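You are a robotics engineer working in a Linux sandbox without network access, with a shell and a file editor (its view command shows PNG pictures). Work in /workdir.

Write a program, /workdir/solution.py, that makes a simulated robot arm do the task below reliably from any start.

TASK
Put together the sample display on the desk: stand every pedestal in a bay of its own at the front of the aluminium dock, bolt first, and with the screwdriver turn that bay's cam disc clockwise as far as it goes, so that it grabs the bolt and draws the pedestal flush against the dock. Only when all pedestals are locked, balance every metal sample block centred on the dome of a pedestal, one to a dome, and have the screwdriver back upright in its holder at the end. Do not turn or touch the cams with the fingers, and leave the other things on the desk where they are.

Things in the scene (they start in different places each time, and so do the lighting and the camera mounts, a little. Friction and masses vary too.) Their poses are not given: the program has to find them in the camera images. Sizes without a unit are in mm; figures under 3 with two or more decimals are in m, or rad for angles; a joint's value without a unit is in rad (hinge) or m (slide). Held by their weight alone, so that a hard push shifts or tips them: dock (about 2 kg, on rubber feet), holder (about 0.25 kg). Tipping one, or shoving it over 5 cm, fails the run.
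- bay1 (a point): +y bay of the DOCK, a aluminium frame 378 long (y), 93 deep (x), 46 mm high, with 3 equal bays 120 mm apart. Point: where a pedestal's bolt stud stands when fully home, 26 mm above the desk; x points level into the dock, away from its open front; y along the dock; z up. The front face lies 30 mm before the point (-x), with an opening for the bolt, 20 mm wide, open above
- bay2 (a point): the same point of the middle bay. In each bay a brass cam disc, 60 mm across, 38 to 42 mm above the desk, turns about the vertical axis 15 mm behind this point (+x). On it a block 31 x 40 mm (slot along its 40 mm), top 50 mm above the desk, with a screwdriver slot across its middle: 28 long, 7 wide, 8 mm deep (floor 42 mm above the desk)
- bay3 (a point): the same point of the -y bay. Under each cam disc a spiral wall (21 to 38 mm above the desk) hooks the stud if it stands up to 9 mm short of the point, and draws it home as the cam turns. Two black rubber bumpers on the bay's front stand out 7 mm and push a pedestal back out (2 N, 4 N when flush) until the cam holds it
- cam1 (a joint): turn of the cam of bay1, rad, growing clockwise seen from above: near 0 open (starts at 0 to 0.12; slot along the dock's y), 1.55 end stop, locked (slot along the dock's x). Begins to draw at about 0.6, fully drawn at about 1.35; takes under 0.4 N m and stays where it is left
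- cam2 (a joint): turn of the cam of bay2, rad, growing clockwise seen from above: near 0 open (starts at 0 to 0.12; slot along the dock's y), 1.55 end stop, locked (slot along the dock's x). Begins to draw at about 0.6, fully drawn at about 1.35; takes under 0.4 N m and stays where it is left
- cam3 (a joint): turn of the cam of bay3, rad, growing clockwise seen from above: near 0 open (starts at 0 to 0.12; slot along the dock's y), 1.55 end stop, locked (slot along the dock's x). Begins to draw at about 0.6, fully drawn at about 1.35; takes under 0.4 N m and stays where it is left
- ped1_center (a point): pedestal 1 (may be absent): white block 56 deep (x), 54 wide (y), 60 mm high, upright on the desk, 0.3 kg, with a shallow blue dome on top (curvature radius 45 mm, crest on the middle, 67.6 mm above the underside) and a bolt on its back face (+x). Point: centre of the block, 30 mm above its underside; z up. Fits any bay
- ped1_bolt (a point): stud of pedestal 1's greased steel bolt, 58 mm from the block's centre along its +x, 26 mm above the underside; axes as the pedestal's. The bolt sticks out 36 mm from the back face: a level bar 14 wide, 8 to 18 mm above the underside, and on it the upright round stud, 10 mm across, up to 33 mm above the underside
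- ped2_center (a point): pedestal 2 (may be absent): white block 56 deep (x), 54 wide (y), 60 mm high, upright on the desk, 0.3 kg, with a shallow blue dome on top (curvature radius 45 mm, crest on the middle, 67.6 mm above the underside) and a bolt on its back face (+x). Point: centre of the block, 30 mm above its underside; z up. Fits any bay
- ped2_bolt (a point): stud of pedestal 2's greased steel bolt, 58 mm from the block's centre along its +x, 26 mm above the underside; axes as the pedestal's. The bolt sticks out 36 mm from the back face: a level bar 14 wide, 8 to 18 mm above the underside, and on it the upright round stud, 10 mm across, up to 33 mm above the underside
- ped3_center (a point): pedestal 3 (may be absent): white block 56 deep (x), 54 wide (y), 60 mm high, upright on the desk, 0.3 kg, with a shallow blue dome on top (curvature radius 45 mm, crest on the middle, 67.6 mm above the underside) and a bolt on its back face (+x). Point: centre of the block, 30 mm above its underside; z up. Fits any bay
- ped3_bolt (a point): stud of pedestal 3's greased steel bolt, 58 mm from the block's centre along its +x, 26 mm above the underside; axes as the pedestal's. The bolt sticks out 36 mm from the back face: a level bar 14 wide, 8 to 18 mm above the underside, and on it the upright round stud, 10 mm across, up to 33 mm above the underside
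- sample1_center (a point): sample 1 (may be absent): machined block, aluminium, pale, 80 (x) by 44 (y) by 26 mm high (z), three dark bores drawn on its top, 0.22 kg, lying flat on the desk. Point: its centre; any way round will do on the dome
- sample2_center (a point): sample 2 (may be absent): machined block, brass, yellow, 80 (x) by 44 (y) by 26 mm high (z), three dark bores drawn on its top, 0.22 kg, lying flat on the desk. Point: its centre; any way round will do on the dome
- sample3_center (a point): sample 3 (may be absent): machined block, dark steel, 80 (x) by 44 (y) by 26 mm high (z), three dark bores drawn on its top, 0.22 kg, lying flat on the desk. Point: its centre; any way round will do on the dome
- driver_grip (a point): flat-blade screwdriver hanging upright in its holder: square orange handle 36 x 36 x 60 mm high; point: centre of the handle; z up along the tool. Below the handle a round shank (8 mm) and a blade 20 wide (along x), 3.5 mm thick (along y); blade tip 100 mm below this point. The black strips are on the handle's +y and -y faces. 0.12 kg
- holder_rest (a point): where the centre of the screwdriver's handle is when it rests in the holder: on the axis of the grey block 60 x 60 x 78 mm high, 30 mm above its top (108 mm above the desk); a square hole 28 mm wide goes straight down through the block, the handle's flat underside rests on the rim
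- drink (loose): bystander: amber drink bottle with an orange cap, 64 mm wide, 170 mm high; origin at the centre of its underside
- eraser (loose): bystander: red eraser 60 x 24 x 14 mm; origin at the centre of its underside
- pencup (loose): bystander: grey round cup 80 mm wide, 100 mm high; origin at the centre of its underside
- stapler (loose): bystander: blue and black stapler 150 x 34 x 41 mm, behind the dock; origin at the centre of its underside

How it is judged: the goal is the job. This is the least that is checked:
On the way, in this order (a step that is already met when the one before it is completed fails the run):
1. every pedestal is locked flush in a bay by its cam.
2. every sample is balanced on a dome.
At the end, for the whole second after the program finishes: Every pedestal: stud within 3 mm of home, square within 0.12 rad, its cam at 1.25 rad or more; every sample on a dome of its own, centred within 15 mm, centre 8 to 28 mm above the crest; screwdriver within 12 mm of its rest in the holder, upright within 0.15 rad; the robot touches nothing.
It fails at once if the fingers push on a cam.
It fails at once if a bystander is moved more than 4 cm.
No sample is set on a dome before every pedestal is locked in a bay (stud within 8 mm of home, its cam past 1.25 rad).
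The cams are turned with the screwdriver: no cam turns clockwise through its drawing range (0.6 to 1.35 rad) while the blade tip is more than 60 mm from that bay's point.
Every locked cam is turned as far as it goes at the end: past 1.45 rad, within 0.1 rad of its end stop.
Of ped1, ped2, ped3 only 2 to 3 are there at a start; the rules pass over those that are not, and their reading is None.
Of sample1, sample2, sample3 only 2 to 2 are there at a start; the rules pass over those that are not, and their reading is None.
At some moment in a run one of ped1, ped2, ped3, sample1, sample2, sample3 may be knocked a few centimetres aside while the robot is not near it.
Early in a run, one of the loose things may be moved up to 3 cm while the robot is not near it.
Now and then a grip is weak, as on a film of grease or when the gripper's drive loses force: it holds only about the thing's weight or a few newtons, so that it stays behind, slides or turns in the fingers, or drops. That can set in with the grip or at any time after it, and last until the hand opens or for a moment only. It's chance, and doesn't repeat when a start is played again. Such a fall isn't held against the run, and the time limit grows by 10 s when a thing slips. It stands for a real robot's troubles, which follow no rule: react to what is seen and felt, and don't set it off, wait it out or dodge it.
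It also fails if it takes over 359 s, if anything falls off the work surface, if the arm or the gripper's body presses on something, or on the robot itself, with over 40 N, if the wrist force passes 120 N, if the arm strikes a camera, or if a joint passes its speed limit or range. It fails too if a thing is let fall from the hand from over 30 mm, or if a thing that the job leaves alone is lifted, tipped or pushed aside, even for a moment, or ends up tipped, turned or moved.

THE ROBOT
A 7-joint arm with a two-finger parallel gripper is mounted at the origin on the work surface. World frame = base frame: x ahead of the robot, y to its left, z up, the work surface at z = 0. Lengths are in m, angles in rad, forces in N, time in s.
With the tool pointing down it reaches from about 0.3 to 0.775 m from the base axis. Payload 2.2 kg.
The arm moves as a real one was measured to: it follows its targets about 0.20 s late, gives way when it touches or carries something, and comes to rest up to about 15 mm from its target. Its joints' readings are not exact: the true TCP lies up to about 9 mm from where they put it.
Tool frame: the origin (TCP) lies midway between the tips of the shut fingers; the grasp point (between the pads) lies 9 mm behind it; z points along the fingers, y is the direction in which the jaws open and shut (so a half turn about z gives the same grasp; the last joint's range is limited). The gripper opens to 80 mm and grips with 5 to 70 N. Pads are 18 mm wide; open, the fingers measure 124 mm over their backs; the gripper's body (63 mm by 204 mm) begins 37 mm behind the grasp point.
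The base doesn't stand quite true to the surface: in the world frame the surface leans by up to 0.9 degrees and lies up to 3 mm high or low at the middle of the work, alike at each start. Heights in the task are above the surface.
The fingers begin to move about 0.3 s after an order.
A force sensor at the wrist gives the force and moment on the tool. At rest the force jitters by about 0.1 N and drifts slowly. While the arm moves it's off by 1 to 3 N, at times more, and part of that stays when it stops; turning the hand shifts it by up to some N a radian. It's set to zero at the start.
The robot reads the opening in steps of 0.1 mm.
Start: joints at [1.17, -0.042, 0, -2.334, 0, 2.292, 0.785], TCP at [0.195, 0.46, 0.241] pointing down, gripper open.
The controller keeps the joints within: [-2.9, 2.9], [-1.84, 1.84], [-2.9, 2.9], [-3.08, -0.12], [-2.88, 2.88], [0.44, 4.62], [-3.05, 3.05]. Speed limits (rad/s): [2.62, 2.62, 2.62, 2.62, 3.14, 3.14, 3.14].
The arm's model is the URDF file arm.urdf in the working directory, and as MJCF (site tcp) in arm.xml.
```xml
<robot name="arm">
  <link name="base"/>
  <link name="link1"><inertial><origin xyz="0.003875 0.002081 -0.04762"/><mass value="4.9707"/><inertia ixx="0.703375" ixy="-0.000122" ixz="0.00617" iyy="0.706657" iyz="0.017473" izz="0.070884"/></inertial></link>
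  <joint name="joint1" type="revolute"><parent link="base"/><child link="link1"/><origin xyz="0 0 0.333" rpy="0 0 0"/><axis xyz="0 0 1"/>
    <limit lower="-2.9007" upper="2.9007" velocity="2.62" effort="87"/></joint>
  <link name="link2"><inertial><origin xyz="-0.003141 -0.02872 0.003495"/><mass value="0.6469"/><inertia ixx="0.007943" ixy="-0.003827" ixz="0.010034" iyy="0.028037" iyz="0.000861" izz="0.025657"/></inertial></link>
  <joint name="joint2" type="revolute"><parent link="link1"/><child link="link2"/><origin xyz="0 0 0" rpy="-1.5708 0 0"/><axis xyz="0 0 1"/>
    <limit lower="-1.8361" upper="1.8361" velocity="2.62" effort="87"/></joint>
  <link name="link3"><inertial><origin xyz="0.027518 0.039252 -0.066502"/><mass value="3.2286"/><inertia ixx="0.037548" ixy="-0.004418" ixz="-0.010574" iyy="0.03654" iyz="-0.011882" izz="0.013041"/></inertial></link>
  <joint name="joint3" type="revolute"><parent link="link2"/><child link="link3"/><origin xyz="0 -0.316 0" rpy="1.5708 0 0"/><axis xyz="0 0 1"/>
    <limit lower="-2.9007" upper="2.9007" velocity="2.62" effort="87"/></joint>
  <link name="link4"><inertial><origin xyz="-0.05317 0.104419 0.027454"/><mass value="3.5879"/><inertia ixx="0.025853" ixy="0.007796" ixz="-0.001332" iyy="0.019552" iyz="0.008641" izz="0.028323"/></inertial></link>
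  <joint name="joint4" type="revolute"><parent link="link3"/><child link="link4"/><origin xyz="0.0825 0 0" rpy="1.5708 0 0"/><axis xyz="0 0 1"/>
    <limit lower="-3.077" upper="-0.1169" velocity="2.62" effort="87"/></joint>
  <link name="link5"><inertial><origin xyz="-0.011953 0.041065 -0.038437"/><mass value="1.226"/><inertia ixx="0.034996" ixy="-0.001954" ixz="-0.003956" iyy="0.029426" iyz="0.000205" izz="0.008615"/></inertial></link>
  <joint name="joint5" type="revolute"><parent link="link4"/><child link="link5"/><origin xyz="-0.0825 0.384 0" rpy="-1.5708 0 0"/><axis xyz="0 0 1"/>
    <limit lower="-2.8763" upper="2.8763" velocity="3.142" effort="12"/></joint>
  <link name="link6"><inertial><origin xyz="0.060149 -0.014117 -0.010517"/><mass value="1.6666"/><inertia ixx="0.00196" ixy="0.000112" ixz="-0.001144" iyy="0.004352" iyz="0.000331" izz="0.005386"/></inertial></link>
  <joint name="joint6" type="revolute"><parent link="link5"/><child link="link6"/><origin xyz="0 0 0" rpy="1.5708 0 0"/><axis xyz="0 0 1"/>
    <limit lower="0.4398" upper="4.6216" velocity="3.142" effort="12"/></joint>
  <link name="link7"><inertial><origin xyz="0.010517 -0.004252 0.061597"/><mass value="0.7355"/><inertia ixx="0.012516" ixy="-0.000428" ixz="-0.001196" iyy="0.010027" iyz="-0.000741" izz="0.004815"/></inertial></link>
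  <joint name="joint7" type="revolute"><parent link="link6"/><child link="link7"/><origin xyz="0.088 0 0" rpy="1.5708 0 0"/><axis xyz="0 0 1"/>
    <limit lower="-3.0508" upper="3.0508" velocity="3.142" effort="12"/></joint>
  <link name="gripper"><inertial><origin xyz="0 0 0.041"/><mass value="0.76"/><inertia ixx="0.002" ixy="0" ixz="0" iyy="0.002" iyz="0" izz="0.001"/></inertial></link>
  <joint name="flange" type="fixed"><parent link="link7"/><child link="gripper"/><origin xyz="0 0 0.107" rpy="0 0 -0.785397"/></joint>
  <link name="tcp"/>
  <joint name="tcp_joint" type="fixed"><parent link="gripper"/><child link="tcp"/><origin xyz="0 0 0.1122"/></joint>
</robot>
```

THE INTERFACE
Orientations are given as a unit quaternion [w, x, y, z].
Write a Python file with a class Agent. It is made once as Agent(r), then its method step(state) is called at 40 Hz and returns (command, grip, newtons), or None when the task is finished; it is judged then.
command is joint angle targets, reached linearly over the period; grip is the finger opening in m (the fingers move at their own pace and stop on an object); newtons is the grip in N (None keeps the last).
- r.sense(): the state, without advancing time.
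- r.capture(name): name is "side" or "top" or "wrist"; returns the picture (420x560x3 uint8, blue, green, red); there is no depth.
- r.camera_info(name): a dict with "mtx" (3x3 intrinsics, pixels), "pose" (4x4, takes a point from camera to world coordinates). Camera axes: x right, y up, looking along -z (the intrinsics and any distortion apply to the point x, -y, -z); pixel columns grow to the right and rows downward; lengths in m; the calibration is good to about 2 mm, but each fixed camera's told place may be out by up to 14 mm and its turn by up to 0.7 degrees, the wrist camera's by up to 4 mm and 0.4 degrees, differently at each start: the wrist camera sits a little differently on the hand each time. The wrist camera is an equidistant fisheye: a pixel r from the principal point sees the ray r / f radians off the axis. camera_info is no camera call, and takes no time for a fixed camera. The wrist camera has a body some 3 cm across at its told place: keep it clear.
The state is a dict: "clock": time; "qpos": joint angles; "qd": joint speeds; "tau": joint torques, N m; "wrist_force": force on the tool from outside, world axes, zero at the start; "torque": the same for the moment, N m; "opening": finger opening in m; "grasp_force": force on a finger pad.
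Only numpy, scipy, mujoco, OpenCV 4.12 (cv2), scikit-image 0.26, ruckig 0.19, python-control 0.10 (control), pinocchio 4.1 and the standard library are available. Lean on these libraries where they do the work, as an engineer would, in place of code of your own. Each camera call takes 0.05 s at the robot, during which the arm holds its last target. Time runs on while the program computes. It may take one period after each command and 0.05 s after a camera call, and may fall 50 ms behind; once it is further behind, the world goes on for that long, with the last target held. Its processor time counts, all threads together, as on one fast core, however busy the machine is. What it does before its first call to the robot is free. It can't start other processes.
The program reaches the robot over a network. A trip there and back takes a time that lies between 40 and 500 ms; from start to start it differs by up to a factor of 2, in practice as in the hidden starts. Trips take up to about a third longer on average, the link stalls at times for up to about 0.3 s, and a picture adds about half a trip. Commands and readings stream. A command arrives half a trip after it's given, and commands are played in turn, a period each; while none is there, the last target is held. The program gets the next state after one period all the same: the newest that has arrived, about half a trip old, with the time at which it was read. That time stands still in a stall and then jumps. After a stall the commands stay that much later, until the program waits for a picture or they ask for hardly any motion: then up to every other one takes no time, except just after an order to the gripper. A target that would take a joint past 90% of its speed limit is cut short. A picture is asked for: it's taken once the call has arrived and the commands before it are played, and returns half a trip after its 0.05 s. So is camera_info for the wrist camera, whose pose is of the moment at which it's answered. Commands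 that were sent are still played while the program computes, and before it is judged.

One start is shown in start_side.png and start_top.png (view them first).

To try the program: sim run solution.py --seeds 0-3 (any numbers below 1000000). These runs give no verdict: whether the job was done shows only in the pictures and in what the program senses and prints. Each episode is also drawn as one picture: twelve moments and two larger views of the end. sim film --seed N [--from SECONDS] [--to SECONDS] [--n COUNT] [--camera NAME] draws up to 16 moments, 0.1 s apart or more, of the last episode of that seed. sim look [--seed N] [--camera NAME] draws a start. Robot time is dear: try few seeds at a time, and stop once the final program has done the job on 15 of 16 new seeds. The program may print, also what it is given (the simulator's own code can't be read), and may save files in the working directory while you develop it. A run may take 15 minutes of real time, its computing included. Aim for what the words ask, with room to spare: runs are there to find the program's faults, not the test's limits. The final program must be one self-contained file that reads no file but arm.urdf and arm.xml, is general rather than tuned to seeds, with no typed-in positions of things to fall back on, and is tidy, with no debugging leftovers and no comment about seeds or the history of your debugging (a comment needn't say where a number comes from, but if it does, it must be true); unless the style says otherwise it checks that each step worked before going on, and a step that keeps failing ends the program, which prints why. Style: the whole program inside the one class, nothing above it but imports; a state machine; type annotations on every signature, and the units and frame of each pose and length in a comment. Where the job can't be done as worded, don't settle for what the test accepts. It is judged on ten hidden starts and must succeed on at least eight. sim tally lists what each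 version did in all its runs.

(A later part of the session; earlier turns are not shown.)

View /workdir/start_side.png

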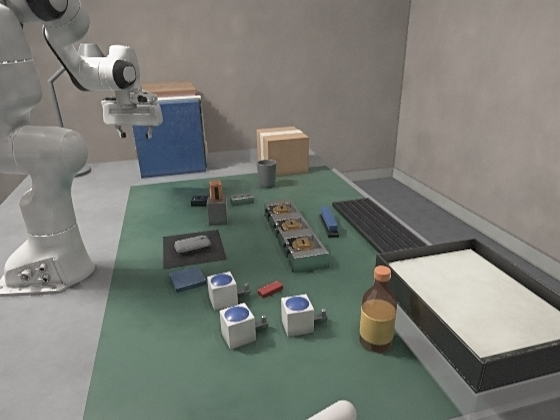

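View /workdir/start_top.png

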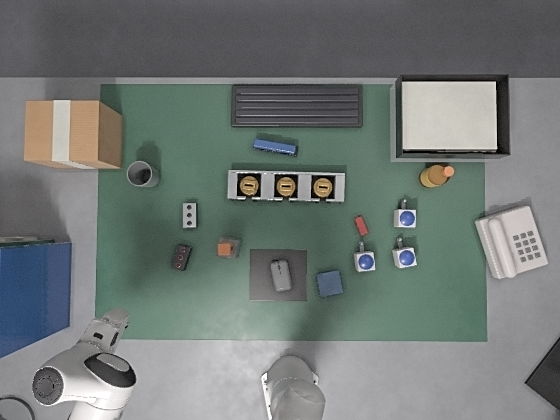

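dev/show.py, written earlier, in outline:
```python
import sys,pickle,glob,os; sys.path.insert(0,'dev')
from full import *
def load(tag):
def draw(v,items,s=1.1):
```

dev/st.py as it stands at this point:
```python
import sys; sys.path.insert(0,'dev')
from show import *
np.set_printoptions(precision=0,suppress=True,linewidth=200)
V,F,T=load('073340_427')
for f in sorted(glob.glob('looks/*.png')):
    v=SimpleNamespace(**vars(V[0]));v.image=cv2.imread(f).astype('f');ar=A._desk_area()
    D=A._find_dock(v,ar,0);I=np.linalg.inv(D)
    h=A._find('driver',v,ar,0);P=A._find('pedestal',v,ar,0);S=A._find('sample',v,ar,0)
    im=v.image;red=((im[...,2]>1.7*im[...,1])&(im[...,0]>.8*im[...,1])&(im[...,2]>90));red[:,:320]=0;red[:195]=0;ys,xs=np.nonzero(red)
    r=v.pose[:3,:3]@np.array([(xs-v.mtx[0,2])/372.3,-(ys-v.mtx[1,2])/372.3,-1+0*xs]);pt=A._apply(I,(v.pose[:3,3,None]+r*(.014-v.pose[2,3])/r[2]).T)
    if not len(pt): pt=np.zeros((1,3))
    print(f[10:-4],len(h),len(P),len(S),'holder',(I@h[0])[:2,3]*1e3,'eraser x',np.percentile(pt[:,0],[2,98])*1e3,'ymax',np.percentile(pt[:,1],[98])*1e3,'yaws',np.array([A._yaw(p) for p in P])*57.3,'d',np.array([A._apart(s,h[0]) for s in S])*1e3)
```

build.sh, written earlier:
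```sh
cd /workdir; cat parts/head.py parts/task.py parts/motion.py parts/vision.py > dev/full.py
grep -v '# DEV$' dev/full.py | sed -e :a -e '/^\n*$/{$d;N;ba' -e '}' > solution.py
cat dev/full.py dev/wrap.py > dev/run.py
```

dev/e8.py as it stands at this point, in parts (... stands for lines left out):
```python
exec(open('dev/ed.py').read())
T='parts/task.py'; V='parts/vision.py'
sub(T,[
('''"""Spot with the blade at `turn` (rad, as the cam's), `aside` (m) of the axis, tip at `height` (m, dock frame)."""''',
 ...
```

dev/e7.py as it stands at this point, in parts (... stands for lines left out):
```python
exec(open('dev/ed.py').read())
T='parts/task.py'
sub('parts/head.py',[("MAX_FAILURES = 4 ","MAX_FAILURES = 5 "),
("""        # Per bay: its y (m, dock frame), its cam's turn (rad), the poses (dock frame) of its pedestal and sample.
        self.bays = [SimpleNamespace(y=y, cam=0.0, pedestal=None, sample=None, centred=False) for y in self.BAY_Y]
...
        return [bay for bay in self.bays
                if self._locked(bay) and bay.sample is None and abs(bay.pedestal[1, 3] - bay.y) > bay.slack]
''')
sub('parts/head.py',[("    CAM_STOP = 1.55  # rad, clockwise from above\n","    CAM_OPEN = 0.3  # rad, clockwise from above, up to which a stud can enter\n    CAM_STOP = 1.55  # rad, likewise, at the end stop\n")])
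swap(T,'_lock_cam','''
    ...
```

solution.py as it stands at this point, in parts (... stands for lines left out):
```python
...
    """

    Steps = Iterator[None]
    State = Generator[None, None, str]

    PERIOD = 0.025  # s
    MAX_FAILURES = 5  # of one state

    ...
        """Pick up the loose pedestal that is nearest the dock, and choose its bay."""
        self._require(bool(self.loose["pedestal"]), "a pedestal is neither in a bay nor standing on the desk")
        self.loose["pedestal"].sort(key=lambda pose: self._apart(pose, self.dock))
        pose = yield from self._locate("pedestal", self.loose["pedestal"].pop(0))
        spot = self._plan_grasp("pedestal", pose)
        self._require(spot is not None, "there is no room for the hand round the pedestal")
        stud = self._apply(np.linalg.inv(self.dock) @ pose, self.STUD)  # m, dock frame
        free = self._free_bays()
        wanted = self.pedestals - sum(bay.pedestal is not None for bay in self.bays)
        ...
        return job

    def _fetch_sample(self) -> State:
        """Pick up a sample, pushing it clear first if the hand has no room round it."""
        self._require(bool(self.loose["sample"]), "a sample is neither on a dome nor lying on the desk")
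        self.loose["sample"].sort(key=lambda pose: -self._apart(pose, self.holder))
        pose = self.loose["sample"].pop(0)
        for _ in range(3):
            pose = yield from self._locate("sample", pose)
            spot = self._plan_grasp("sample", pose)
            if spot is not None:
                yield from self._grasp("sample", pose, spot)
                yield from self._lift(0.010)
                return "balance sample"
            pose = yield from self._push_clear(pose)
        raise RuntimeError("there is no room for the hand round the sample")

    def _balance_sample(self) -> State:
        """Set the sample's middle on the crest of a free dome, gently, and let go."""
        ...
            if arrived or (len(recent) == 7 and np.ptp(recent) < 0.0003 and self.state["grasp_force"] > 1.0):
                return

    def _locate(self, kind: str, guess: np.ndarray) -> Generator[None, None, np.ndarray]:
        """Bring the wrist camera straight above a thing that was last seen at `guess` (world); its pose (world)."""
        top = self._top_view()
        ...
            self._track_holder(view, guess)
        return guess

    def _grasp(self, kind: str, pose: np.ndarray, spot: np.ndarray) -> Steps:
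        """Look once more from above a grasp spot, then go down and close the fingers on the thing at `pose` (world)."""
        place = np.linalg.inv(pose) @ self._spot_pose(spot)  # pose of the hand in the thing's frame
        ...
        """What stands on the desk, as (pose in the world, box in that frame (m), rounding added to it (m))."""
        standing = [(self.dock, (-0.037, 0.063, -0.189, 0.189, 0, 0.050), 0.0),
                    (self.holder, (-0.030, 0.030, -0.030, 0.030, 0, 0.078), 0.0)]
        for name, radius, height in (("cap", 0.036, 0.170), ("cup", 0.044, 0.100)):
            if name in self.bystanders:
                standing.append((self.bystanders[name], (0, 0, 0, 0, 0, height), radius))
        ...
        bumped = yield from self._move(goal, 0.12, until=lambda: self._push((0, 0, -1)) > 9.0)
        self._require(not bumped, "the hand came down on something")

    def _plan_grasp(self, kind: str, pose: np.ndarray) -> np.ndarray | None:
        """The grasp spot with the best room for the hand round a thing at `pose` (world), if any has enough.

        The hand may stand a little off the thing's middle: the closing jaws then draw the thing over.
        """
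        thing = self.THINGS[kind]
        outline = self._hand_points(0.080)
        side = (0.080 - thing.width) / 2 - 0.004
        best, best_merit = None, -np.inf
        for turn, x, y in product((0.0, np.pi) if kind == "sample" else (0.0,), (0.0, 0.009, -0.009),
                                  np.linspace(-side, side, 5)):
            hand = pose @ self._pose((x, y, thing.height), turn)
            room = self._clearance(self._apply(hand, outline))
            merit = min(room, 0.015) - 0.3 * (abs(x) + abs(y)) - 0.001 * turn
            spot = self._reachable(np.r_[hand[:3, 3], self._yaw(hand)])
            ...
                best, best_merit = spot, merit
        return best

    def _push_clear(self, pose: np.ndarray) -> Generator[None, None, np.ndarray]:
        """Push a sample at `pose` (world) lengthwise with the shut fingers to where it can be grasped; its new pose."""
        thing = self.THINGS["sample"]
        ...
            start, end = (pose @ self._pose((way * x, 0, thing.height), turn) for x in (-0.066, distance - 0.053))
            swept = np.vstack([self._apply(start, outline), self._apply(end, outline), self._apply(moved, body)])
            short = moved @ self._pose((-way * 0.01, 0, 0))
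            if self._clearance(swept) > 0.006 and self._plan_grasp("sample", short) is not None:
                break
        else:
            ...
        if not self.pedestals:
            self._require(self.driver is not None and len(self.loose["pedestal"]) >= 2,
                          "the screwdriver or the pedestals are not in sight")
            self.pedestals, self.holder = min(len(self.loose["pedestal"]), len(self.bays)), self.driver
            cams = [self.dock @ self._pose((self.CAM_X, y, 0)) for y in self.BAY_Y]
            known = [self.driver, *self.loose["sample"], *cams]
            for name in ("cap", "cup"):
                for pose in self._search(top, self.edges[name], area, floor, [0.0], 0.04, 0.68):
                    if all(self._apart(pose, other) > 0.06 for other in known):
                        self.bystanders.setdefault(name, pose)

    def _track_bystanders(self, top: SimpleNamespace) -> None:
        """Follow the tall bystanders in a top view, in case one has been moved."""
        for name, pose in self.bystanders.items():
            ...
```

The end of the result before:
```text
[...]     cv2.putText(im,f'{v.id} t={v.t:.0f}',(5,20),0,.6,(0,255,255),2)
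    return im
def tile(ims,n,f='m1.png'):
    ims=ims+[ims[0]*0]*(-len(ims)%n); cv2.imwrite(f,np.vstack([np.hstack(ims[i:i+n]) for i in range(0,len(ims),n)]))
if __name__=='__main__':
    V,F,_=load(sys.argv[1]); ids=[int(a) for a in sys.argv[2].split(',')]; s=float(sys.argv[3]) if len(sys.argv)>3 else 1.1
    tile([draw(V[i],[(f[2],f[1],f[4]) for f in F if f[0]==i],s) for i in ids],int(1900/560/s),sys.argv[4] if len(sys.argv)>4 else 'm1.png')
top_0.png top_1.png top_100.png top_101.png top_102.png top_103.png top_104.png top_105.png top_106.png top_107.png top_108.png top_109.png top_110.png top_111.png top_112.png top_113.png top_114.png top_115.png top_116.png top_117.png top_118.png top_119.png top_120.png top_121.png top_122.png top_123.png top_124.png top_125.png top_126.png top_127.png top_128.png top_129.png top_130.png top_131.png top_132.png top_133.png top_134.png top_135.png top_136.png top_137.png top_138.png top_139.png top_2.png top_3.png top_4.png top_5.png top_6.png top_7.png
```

```bash
cd /workdir; cat > dev/st.py <<'EOF'
import sys; sys.path.insert(0,'dev')
from show import *
A.log=lambda *a:None; A.show=lambda *a:None
np.set_printoptions(precision=0,suppress=True,linewidth=200)
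V,F,T=load('080830_435')
for f in sorted(glob.glob('looks/*.png')):
    v=SimpleNamespace(**vars(V[0]));v.image=cv2.imread(f).astype('f')
    A.dock=A._find_dock(v); A.pedestals=0; A.loose={}; A.bystanders={}; A.held=None
    A.bays=[SimpleNamespace(y=y,cam=0,pedestal=None,sample=None) for y in A.BAY_Y]
    A._list_things(v); out=[]
    for kind in ('pedestal','sample'):
        A.loose[kind].sort(key=lambda p:A._apart(p,A.dock) if kind=='pedestal' else -A._apart(p,A.holder))
        while A.loose[kind]:
            p=A.loose[kind].pop(0); g=A._plan_grasp(kind,p)
            out.append(kind[0]+('-' if g is None else '%d'%(1e3*A._clearance(A._apply(A._spot_pose(g),A._hand_points(.08))))))
    print(f[10:-4],list(A.bystanders),out)
EOF
python dev/st.py
```

```text
0 ['cap', 'cup'] ['p20', 'p149', 's65', 's-']
1 ['cap', 'cup'] ['p25', 'p134', 's32', 's19']
100 ['cap', 'cup'] ['p16', 'p142', 's22', 's52']
101 ['cap', 'cup'] ['p132', 'p4', 's18', 's13']
102 ['cap', 'cup'] ['p-', 'p46', 'p48', 's16', 's39']
103 ['cap', 'cup'] ['p71', 'p18', 's28', 's19']
104 ['cap', 'cup'] ['p17', 'p27', 'p143', 's36', 's18']
105 ['cap', 'cup'] ['p82', 'p17', 's16', 's14']
106 ['cap', 'cup'] ['p-', 'p146', 's44', 's-']
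107 ['cap', 'cup'] ['p7', 'p22', 'p152', 's14', 's48']
108 ['cap', 'cup'] ['p7', 'p16', 'p147', 's28', 's41']
109 ['cap', 'cup'] ['p7', 'p16', 'p146', 's32', 's25']
110 ['cap', 'cup'] ['p-', 'p38', 's28', 's46']
111 ['cap', 'cup'] ['p21', 'p139', 's42', 's34']
112 ['cap', 'cup'] ['p14', 'p16', 'p146', 's15', 's9']
113 ['cap', 'cup'] ['p26', 'p17', 'p145', 's52', 's21']
114 ['cap', 'cup'] ['p32', 'p13', 'p130', 's28', 's68']
115 ['cap', 'cup'] ['p7', 'p8', 'p160', 's14', 's19']
116 ['cap', 'cup'] ['p30', 'p154', 's22', 's16']
117 ['cap', 'cup'] ['p43', 'p154', 's18', 's55']
118 ['cap', 'cup'] ['p7', 'p13', 'p150', 's16', 's13']
119 ['cap', 'cup'] ['p23', 'p163', 's28', 's28']
120 ['cap', 'cup'] ['p15', 'p14', 'p128', 's26', 's64']
121 ['cap', 'cup'] ['p4', 'p144', 's20', 's30']
122 ['cap', 'cup'] ['p74', 'p-', 's39', 's19']
123 ['cap', 'cup'] ['p17', 'p-', 'p131', 's42', 's18']
124 ['cap', 'cup'] ['p36', 'p146', 's28', 's31']
125 ['cap', 'cup'] ['p29', 'p144', 's15', 's-']
126 ['cap', 'cup'] ['p18', 'p16', 'p143', 's28', 's10']
127 ['cap', 'cup'] ['p26', 'p-', 'p143', 's26', 's61']
128 ['cap', 'cup'] ['p14', 'p138', 's35', 's40']
129 ['cap', 'cup'] ['p24', 'p132', 's13', 's42']
130 ['cap', 'cup'] ['p64', 'p-', 's28', 's-']
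131 ['cap', 'cup'] ['p24', 'p-', 'p144', 's39', 's17']
132 ['cap', 'cup'] ['p21', 'p28', 'p145', 's26', 's37']
133 ['cap', 'cup'] ['p7', 'p21', 'p150', 's15', 's49']
134 ['cap', 'cup'] ['p15', 'p55', 's40', 's-']
135 ['cap', 'cup'] ['p15', 'p35', 'p134', 's20', 's16']
136 ['cap', 'cup'] ['p7', 'p28', 'p113', 's28', 's37']
137 ['cap', 'cup'] ['p16', 'p9', 'p151', 's45', 's36']
138 ['cap', 'cup'] ['p16', 'p19', 'p155', 's15', 's17']
139 ['cap', 'cup'] ['p26', 'p120', 's28', 's29']
2 ['cap', 'cup'] ['p19', 'p109', 's28', 's11']
3 ['cap', 'cup'] ['p19', 'p16', 'p128', 's36', 's12']
4 ['cap', 'cup'] ['p15', 'p18', 'p131', 's40', 's24']
5 ['cap', 'cup'] ['p7', 'p22', 'p162', 's33', 's28']
6 ['cap', 'cup'] ['p26', 'p37', 'p136', 's43', 's18']
7 ['cap', 'cup'] ['p27', 'p37', 'p142', 's14', 's46']
```

```bash
cd /workdir; cat > dev/st2.py <<'EOF'
import sys; sys.path.insert(0,'dev')
from show import *
A.log=lambda *a:None; A.show=lambda *a:None
np.set_printoptions(precision=0,suppress=True,linewidth=200)
V,F,T=load('080830_435'); ims=[]
for n in (102,106,110,122,123,127,130,131,101,121,107,115):
    v=SimpleNamespace(**vars(V[0]));v.image=cv2.imread(f'looks/top_{n}.png').astype('f')
    A.dock=A._find_dock(v); A.pedestals=0; A.loose={}; A.bystanders={}; A.held=None
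    A.bays=[SimpleNamespace(y=y,cam=0,pedestal=None,sample=None) for y in A.BAY_Y]
    A._list_things(v); kind='pedestal'
    im=cv2.resize(v.image.astype('uint8'),None,fx=2.5,fy=2.5,interpolation=cv2.INTER_CUBIC)
    A.loose[kind].sort(key=lambda p:A._apart(p,A.dock))
    while A.loose[kind]:
        p=A.loose[kind].pop(0); g=A._plan_grasp(kind,p)
        pts=A._apply(p@A._pose((0,0,.03)),A._hand_points(.08))
        gaps=np.array([np.maximum(b,a).min() for b,a in A._gaps(pts)])*1e3
        for u in A._pixels(v,p,A.edges['pedestal'][:,:3]): cv2.circle(im,tuple(((u+.5)*2.5).astype(int)),1,(0,255,0) if g is not None else (0,0,255),-1)
        if g is None or gaps.min()<8: print(n,p[:2,3]*1e3,'yaw %.0f'%(A._yaw(p)*57.3),gaps,'cap',A.bystanders['cap'][:2,3]*1e3)
    im=im[330:900,900:1370].copy(); cv2.putText(im,str(n),(5,20),0,.6,(0,255,255),2); ims.append(im)
tile(ims,4)
EOF
python dev/st2.py
```

View /workdir/m1.png

```text
102 [ 392. -222.] yaw 29 [ 57. 265. -32. 622.  82. 141.  18.  44. 557. 455. 280. 295.] cap [ 492. -206.]
106 [ 570. -424.] yaw -29 [ 77. 530. -16. 734.  74.  61. 591. 614. 543. 558.] cap [ 672. -482.]
110 [ 360. -242.] yaw 7 [126. 274. -14. 612.  97. 156. 556. 447. 289. 305.] cap [ 480. -238.]
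122 [ 568. -422.] yaw -21 [ 89. 480.  -6. 729. 591. 642. 493. 508.] cap [ 682. -482.]
123 [ 556. -404.] yaw -14 [ 77. 469. -17. 736.  74.  59. 612. 732. 481. 495.] cap [ 660. -468.]
127 [ 542. -392.] yaw -21 [ 67. 490. -12. 728.  74.  71. 602. 714. 503. 518.] cap [ 642. -470.]
130 [ 528. -398.] yaw -7 [ 80. 478. -17. 730. 713. 594. 492. 508.] cap [ 636. -458.]
131 [ 562. -438.] yaw -29 [129. 475.  -8. 746.  74.  68. 641. 622. 490. 505.] cap [ 672. -500.]
101 [ 552. -452.] yaw -7 [122. 504.  -5. 773. 767. 645. 519. 535.] cap [ 674. -512.]
121 [ 546. -396.] yaw -7 [ 86. 454.  -8. 733.  81.  74. 638. 703. 469. 485.] cap [ 650. -470.]
107 [ 398. -234.] yaw 29 [106. 289. 213. 641.  83. 109.   8.  43. 555. 480. 305. 321.] cap [ 672. -460.]
115 [ 384. -258.] yaw 7 [150. 300. 257. 645. 120. 179.   8.  44. 564. 455. 316. 331.] cap [ 690. -492.]
115 [ 564. -430.] yaw -7 [135. 488.  -0. 764.  74.  60. 726. 625. 505. 521.] cap [ 690. -492.]
```

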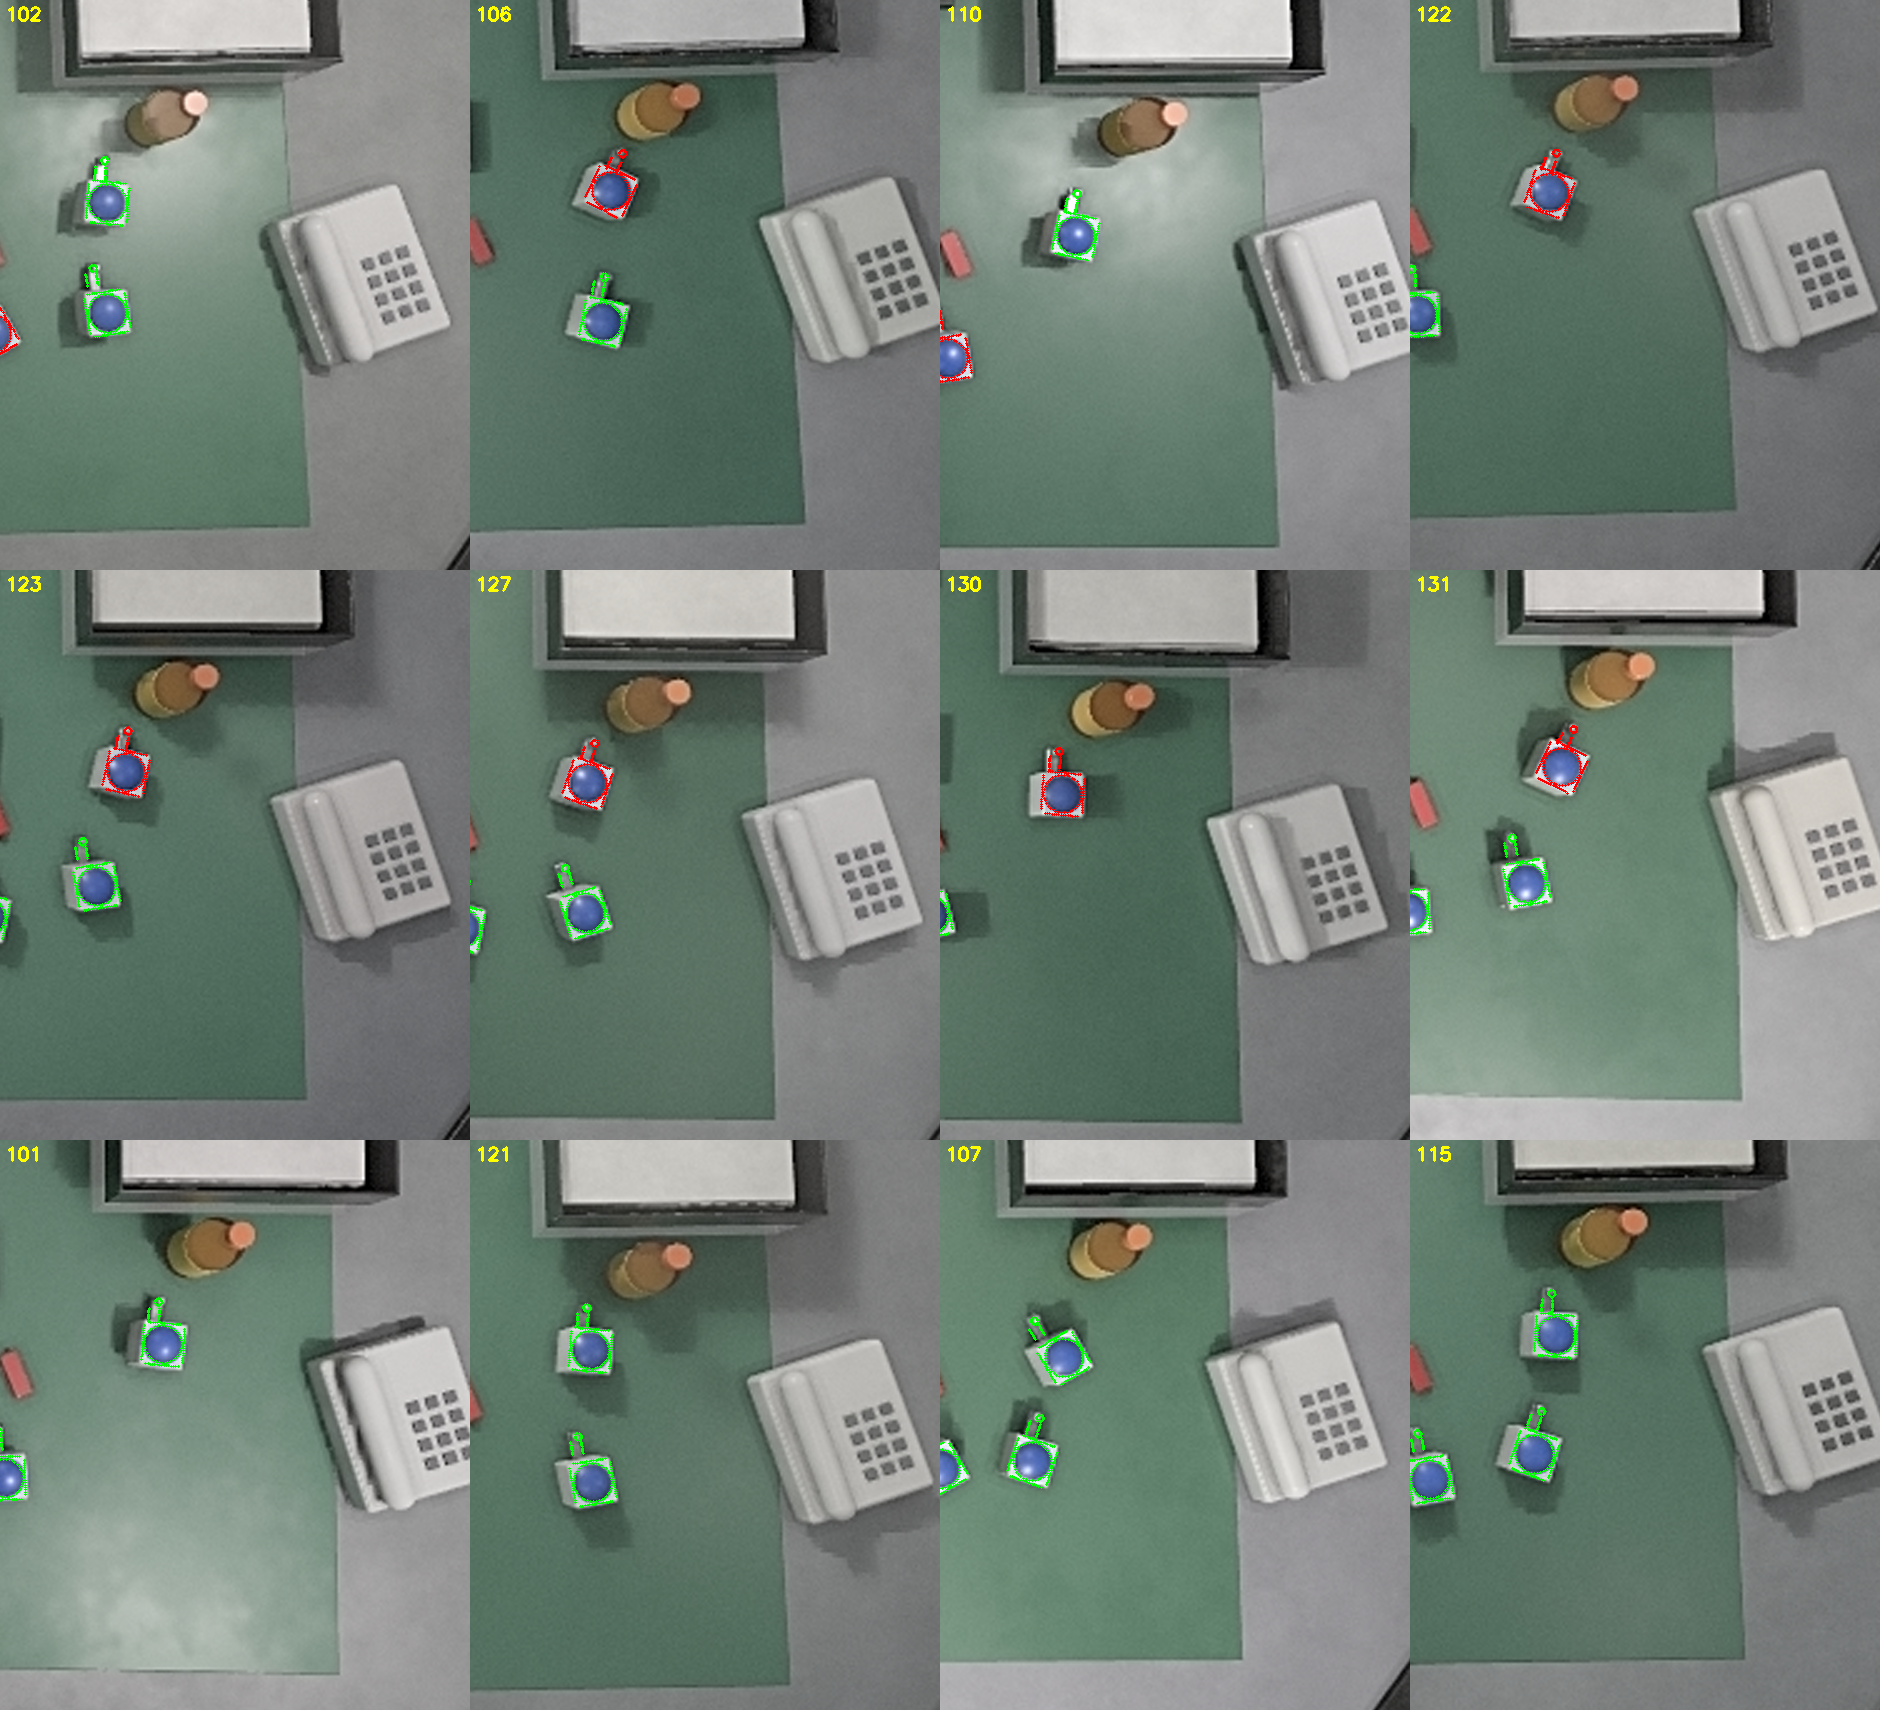

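```bash
cd /workdir; cat > dev/e9.py <<'EOF'
exec(open('dev/ed.py').read())
T='parts/task.py'
sub(T,[
('''        pose = yield from self._locate("pedestal", self.loose["pedestal"].pop(0))
        spot = self._plan_grasp("pedestal", pose)
        self._require(spot is not None, "there is no room for the hand round the pedestal")
''','''        pose, spot = yield from self._approach("pedestal", (0.0,), self._slide_clear)
'''),
('''        pose = self.loose["sample"].pop(0)
        for _ in range(3):
            pose = yield from self._locate("sample", pose)
            spot = self._plan_grasp("sample", pose)
            if spot is not None:
                yield from self._grasp("sample", pose, spot)
                yield from self._lift(0.010)
                return "balance sample"
            pose = yield from self._push_clear(pose)
        raise RuntimeError("there is no room for the hand round the sample")
''','''        pose, spot = yield from self._approach("sample", (0.0, np.pi), self._push_clear)
        yield from self._grasp("sample", pose, spot)
        yield from self._lift(0.010)
        return "balance sample"
'''),
('''"""Pick up a sample, pushing it clear first if the hand has no room round it."""''','''"""Pick up the loose sample that is farthest from the holder."""'''),
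('''    def _grasp(self, kind''','''    def _approach(self, kind: str, turns: Sequence[float], clear: Callable[[np.ndarray], Placing]
                  ) -> Generator[None, None, tuple[np.ndarray, np.ndarray]]:
        """Pose (world) of the first loose thing of a kind, and a grasp spot at one of `turns` (rad) to it.

        Where the hand has no room round the thing, `clear` moves it first.
        """
        pose = self.loose[kind].pop(0)
        for _ in range(3):
            pose = yield from self._locate(kind, pose)
            spot = self._plan_grasp(kind, pose, turns)
            if spot is not None:
                return pose, spot
            self._say(f"moving the {kind} to where the hand has room")
            pose = yield from clear(pose)
        raise RuntimeError(f"there is no room for the hand round the {kind}")

    def _grasp(self, kind'''),
("def _locate(self, kind: str, guess: np.ndarray) -> Generator[None, None, np.ndarray]:","def _locate(self, kind: str, guess: np.ndarray) -> Placing:"),
("def _push_clear(self, pose: np.ndarray) -> Generator[None, None, np.ndarray]:",'''def _slide_clear(self, pose: np.ndarray) -> Placing:
        """Grip a pedestal at `pose` (world) any way there is room, and slide it into the open; its new pose."""
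        thing = self.THINGS["pedestal"]
        spot = self._plan_grasp("pedestal", pose, (0.25, -0.25, np.pi, np.pi - 0.25, np.pi + 0.25))
        self._require(spot is not None, "there is no room for the hand round the pedestal")
        outline = self._hand_points(0.080)
        wanted = self._apply(pose @ self._pose((0, 0, thing.height)), outline)  # m, world
        swept = np.vstack([self._apply(self._spot_pose(spot), outline),
                           *(self._apply(pose, self._box_points(box, 0.012)) for box in thing.boxes)])  # m, world
        shifts = [distance * np.array([np.cos(heading), np.sin(heading), 0])  # m, world axes
                  for distance, heading in product((0.03, 0.05, 0.07), np.arange(8) * np.pi / 4)]
        shift = next((shift for shift in shifts if self._clearance(wanted + shift) > 0.012
                      and min(self._clearance(swept + share * shift) for share in (0.3, 0.6, 1.0)) > 0.004), None)
        self._require(shift is not None, "there is no room to slide the pedestal to")
        self.log("slide", shift, spot, self.show(pose))  # DEV
        yield from self._travel(spot + (0, 0, 0.050, 0), 0.10)
        yield from self._settle(0.002)
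        yield from self._descend(spot)
        self.newtons = 30.0
        yield from self._set_fingers(0.0)
        yield from self._move(spot + np.r_[shift + (0, 0, 0.002), 0], 0.04)
        yield from self._rest()
        yield from self._release(0.080)
        return self._pose(shift) @ pose

    def _push_clear(self, pose: np.ndarray) -> Placing:'''),
('''self._plan_grasp("sample", short) is''','''self._plan_grasp("sample", short, (0.0, np.pi)) is'''),
('''    def _plan_grasp(self, kind: str, pose: np.ndarray) -> np.ndarray | None:
        """The grasp spot with the best room for the hand round a thing at `pose` (world), if any has enough.
''','''    def _plan_grasp(self, kind: str, pose: np.ndarray, turns: Sequence[float]) -> np.ndarray | None:
        """The grasp spot at one of `turns` (rad) to a thing at `pose` (world) that has most room, if any has enough.
'''),
('''        side = (0.080 - thing.width) / 2 - 0.004
        best, best_merit = None, -np.inf
        for turn, x, y in product((0.0, np.pi) if kind == "sample" else (0.0,), (0.0, 0.009, -0.009),
                                  np.linspace(-side, side, 5)):
            hand = pose @ self._pose((x, y, thing.height), turn)
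''','''        best, best_merit = None, -np.inf
        for turn, x, share in product(turns, (0.0, 0.009, -0.009), np.linspace(-1, 1, 5)):
            y = share * ((0.080 - thing.width) / 2 - 0.004 - 0.02 * abs(np.sin(turn)))  # m, as x in the thing's frame
            hand = pose @ self._pose((x, y, thing.height), turn)
'''),
('(("cap", 0.036, 0.170), ("cup", 0.044, 0.100))','(("cap", 0.042, 0.170), ("cup", 0.048, 0.100))'),
('''            cams = [self.dock @ self._pose((self.CAM_X, y, 0)) for y in self.BAY_Y]
            known = [self.driver, *self.loose["sample"], *cams]
            for name in ("cap", "cup"):
                for pose in self._search(top, self.edges[name], area, floor, [0.0], 0.04, 0.68):
                    if all(self._apart(pose, other) > 0.06 for other in known):
                        self.bystanders.setdefault(name, pose)
''','''            self._list_bystanders(top)
'''),
('''    def _track_bystanders(''','''    def _list_bystanders(self, top: SimpleNamespace) -> None:
        """Note from a top view where the cup stands, and the bottle: a cap with amber below it."""
        def amber(pose: np.ndarray) -> float:
            """How amber the picture is along the axis of a bottle at `pose` (world)."""
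            axis = np.linspace((0, 0, 0.02), (0, 0, 0.12), 12)[None]  # m, thing's frame
            colours = self._read(top.image, self._pixels(top, pose, axis))[0]
            return float(np.median(colours[:, 1:].min(axis=1) - colours[:, 0]))

        known = [self.holder, *self.loose["sample"], *(self.dock @ self._pose((self.CAM_X, y, 0)) for y in self.BAY_Y)]
        caps, cups = ([pose for pose in self._search(top, self.edges[name], self.DESK, self.dock[2, 3], [0], 0.04, 0.5)
                       if all(self._apart(pose, other) > 0.08 for other in known)] for name in ("cap", "cup"))
        self._require(bool(caps and cups), "the bottle or the cup is not in sight")
        self.log("caps", [round(amber(c)) for c in caps], self.dbg)  # DEV
        self.bystanders = {"cap": max(caps, key=amber), "cup": cups[0]}

    def _track_bystanders('''),
('''            self.pedestals, self.holder = min(len(self.loose["pedestal"]), len(self.bays)), self.driver
            self._list_bystanders(top)
''','''            self.holder = self.driver
            self._list_bystanders(top)
            self.pedestals = min(len(self.loose["pedestal"]), len(self.bays))
'''),
])
sub('parts/head.py',[("    State = Generator[None, None, str]\n","    State = Generator[None, None, str]\n    Placing = Generator[None, None, np.ndarray]\n")])
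EOF
python dev/e9.py && sh build.sh && awk 'length>120{print FILENAME":"FNR": "$0}' solution.py; python -m pyflakes solution.py
cat > dev/st.py <<'EOF'
import sys; sys.path.insert(0,'dev')
from show import *
L=[]
A.log=lambda *a:L.append(a) if a[0] in('caps','slide','push') else None; A.show=lambda *a:''
np.set_printoptions(precision=2,suppress=True,linewidth=200)
V,F,T=load('080830_435')
def stop(*a): raise StopAsyncIteration
A._travel=stop; A._set_fingers=stop
for f in sorted(glob.glob('looks/*.png')):
    v=SimpleNamespace(**vars(V[0]));v.image=cv2.imread(f).astype('f'); L.clear()
    A.dock=A._find_dock(v); A.pedestals=0; A.loose={}; A.bystanders={}; A.held=None
    A.bays=[SimpleNamespace(y=y,cam=0,pedestal=None,sample=None) for y in A.BAY_Y]
    A._list_things(v); out=[]
    for kind,turns,clear in (('pedestal',(0,),A._slide_clear),('sample',(0,np.pi),A._push_clear)):
        A.loose[kind].sort(key=lambda p:A._apart(p,A.dock) if kind=='pedestal' else -A._apart(p,A.holder))
        while A.loose[kind]:
            p=A.loose[kind].pop(0); g=A._plan_grasp(kind,p,turns)
            if g is None:
                try: next(clear(p))
                except StopAsyncIteration: pass
                except RuntimeError as e: out.append(str(e))
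    print(f[10:-4],[b[:2,3] for b in A.bystanders.values()],out,*[l[1:] for l in L])
EOF
python dev/st.py | sed 's/array//g'
```

```text
0 [([ 0.66, -0.48]), ([0.69, 0.48])] [] ([48, 6, -3], [0.88, 0.74, 0.73, 0.71, 0.57, 0.56, 0.51, 0.51]) (np.float64(0.03), 1, 1.5707963267948966)
1 [([ 0.66, -0.47]), ([0.67, 0.46])] [] ([42, 4, -3], [0.91, 0.75, 0.7, 0.68, 0.56])
100 [([ 0.67, -0.46]), ([0.68, 0.48])] [] ([31, 8, -1], [0.84, 0.72, 0.69, 0.69, 0.57])
101 [([ 0.67, -0.51]), ([0.71, 0.45])] [] ([42, -3], [0.9, 0.73, 0.71, 0.71, 0.53, 0.52]) (([-0.02,  0.02,  0.  ]), ([ 0.55, -0.45,  0.03,  2.77]), '')
102 [([ 0.67, -0.46]), ([0.67, 0.48])] [] ([5, 22], [0.89, 0.72, 0.71, 0.68, 0.52])
103 [([ 0.68, -0.47]), ([0.71, 0.48])] [] ([39, 5, -4], [0.77, 0.74, 0.7, 0.67, 0.54, 0.53])
104 [([ 0.66, -0.48]), ([0.7 , 0.48])] [] ([45, 4], [0.89, 0.73, 0.71, 0.71])
105 [([ 0.66, -0.5 ]), ([0.7 , 0.46])] [] ([44, 3], [0.89, 0.71, 0.71, 0.71, 0.58, 0.53])
106 [([ 0.67, -0.48]), ([0.67, 0.45])] [] ([42, 2, -9], [0.85, 0.73, 0.72, 0.71, 0.6, 0.55, 0.55, 0.55]) (([-0.04,  0.04,  0.  ]), ([ 0.57, -0.42,  0.03,  2.39]), '') (np.float64(0.07), 1, 1.5707963267948966)
107 [([ 0.67, -0.46]), ([0.7 , 0.47])] [] ([43, 8, -5], [0.92, 0.75, 0.74, 0.71, 0.62])
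108 [([ 0.63, -0.5 ]), ([0.68, 0.46])] [] ([36, 2], [0.92, 0.76, 0.74, 0.71, 0.55, 0.53, 0.52])
109 [([ 0.66, -0.47]), ([0.71, 0.48])] [] ([41, 5], [0.89, 0.73, 0.72, 0.7, 0.51, 0.51])
110 [([ 0.65, -0.5 ]), ([0.67, 0.45])] [] ([3, 28], [0.91, 0.74, 0.72, 0.7, 0.51, 0.5])
111 [([ 0.66, -0.47]), ([0.67, 0.47])] [] ([41, 5], [0.85, 0.74, 0.73, 0.71, 0.57, 0.54, 0.5])
112 [([ 0.67, -0.48]), ([0.71, 0.47])] [] ([43, 4], [0.91, 0.72, 0.72, 0.7, 0.55, 0.53])
113 [([ 0.65, -0.5 ]), ([0.68, 0.44])] [] ([41, 0, -8], [0.78, 0.73, 0.71, 0.71, 0.57, 0.55])
114 [([ 0.66, -0.5 ]), ([0.71, 0.47])] [] ([38, 4, -4], [0.92, 0.72, 0.72, 0.65, 0.55, 0.55, 0.54, 0.53, 0.51, 0.5])
115 [([ 0.69, -0.49]), ([0.7 , 0.47])] [] ([46, 1], [0.87, 0.74, 0.72, 0.7, 0.57, 0.54, 0.53])
116 [([ 0.68, -0.48]), ([0.69, 0.48])] [] ([30, 1], [0.94, 0.73, 0.7, 0.7, 0.55])
117 [([ 0.65, -0.49]), ([0.67, 0.46])] [] ([43, 3], [0.88, 0.75, 0.72, 0.71, 0.53])
118 [([ 0.69, -0.5 ]), ([0.69, 0.44])] [] ([39, 2, -2], [0.95, 0.72, 0.71, 0.71, 0.54])
119 [([ 0.66, -0.51]), ([0.69, 0.45])] [] ([37, -2], [0.88, 0.72, 0.7, 0.7, 0.56])
120 [([ 0.66, -0.47]), ([0.68, 0.47])] [] ([38, 5], [0.88, 0.73, 0.71, 0.71, 0.56, 0.55, 0.53])
121 [([ 0.65, -0.47]), ([0.66, 0.48])] [] ([34, 6], [0.86, 0.7, 0.69, 0.68, 0.53, 0.51, 0.5]) (([0.  , 0.03, 0.  ]), ([ 0.55, -0.4 ,  0.03,  2.77]), '')
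122 [([ 0.68, -0.48]), ([0.69, 0.45])] [] ([33, 2], [0.88, 0.71, 0.69, 0.69, 0.54, 0.53]) (([-0.02,  0.02,  0.  ]), ([ 0.57, -0.42,  0.03,  2.52]), '')
123 [([ 0.66, -0.47]), ([0.69, 0.47])] [] ([37, 6], [0.9, 0.73, 0.71, 0.69, 0.61, 0.57, 0.51, 0.5]) (([0.  , 0.05, 0.  ]), ([ 0.56, -0.4 ,  0.03,  2.64]), '')
124 [([ 0.66, -0.51]), ([0.68, 0.45])] [] ([42, -1], [0.87, 0.73, 0.71, 0.7])
125 [([ 0.69, -0.49]), ([0.69, 0.46])] [] ([32, 0, -6], [0.91, 0.73, 0.72, 0.68, 0.56, 0.51, 0.5]) (np.float64(0.03), -1, 1.5707963267948966)
126 [([ 0.68, -0.48]), ([0.7 , 0.46])] [] ([38, 4], [0.93, 0.72, 0.71, 0.68, 0.54, 0.53, 0.53])
127 [([ 0.64, -0.47]), ([0.68, 0.48])] [] ([32, 6], [0.92, 0.72, 0.7, 0.7, 0.59, 0.54, 0.53]) (([0.  , 0.05, 0.  ]), ([ 0.54, -0.39,  0.03,  2.52]), '')
128 [([ 0.68, -0.47]), ([0.71, 0.47])] [] ([50, 5], [0.89, 0.71, 0.69, 0.69, 0.63, 0.5])
129 [([ 0.66, -0.5 ]), ([0.66, 0.44])] [] ([43, -1], [0.91, 0.7, 0.69, 0.69, 0.55, 0.53])
130 [([ 0.64, -0.46]), ([0.68, 0.47])] [] ([35, 6, -6], [0.94, 0.73, 0.73, 0.72, 0.54, 0.54, 0.51]) (([0.  , 0.05, 0.  ]), ([ 0.53, -0.4 ,  0.03,  2.77]), '') (np.float64(0.05), 1, 1.5707963267948966)
131 [([ 0.67, -0.5 ]), ([0.71, 0.45])] [] ([45, 4], [0.74, 0.72, 0.72, 0.71, 0.59, 0.55, 0.54]) (([-0.02,  0.02,  0.  ]), ([ 0.56, -0.44,  0.03,  2.39]), '')
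132 [([ 0.65, -0.49]), ([0.65, 0.46])] [] ([39, 5, -2], [0.93, 0.74, 0.72, 0.71, 0.59, 0.55, 0.54, 0.54, 0.53])
133 [([ 0.65, -0.49]), ([0.66, 0.43])] [] ([41, 0, -9], [0.91, 0.75, 0.75, 0.69, 0.54, 0.51, 0.51])
134 [([ 0.66, -0.47]), ([0.68, 0.48])] [] ([6, 28], [0.86, 0.74, 0.72, 0.7, 0.54]) (np.float64(0.03), 1, 1.5707963267948966)
135 [([ 0.66, -0.47]), ([0.68, 0.47])] [] ([38, 4, -9], [0.95, 0.74, 0.7, 0.69, 0.54, 0.53, 0.52])
136 [([ 0.68, -0.48]), ([0.71, 0.47])] [] ([42, 6, -6], [0.89, 0.72, 0.71, 0.7, 0.55])
137 [([ 0.68, -0.49]), ([0.7 , 0.45])] [] ([33, -2], [0.85, 0.73, 0.72, 0.71, 0.54, 0.53, 0.52]) (([0.  , 0.03, 0.  ]), ([ 0.57, -0.41,  0.03,  0.13]), '')
138 [([ 0.67, -0.46]), ([0.68, 0.48])] [] ([27, 6, -2], [0.94, 0.7, 0.69, 0.68, 0.53])
139 [([ 0.64, -0.48]), ([0.69, 0.46])] [] ([36, 5], [0.87, 0.72, 0.72, 0.69, 0.58])
2 [([ 0.65, -0.47]), ([0.69, 0.47])] [] ([32, 5, -3], [0.93, 0.74, 0.71, 0.68, 0.59, 0.56, 0.53, 0.53])
3 [([ 0.66, -0.5 ]), ([0.71, 0.44])] [] ([35, 1, -8], [0.92, 0.72, 0.72, 0.69, 0.59, 0.51, 0.51])
4 [([ 0.64, -0.49]), ([0.68, 0.44])] [] ([44, 6, -8], [0.74, 0.73, 0.71, 0.7, 0.57])
5 [([ 0.67, -0.47]), ([0.69, 0.47])] [] ([46, 3, -7], [0.9, 0.73, 0.72, 0.7, 0.53, 0.52, 0.51, 0.5])
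6 [([ 0.64, -0.47]), ([0.68, 0.48])] [] ([36, 5, -8], [0.87, 0.71, 0.68, 0.66, 0.59])
7 [([ 0.65, -0.5 ]), ([0.7 , 0.45])] [] ([42, -1], [0.89, 0.73, 0.72, 0.71, 0.55, 0.54, 0.51])
```

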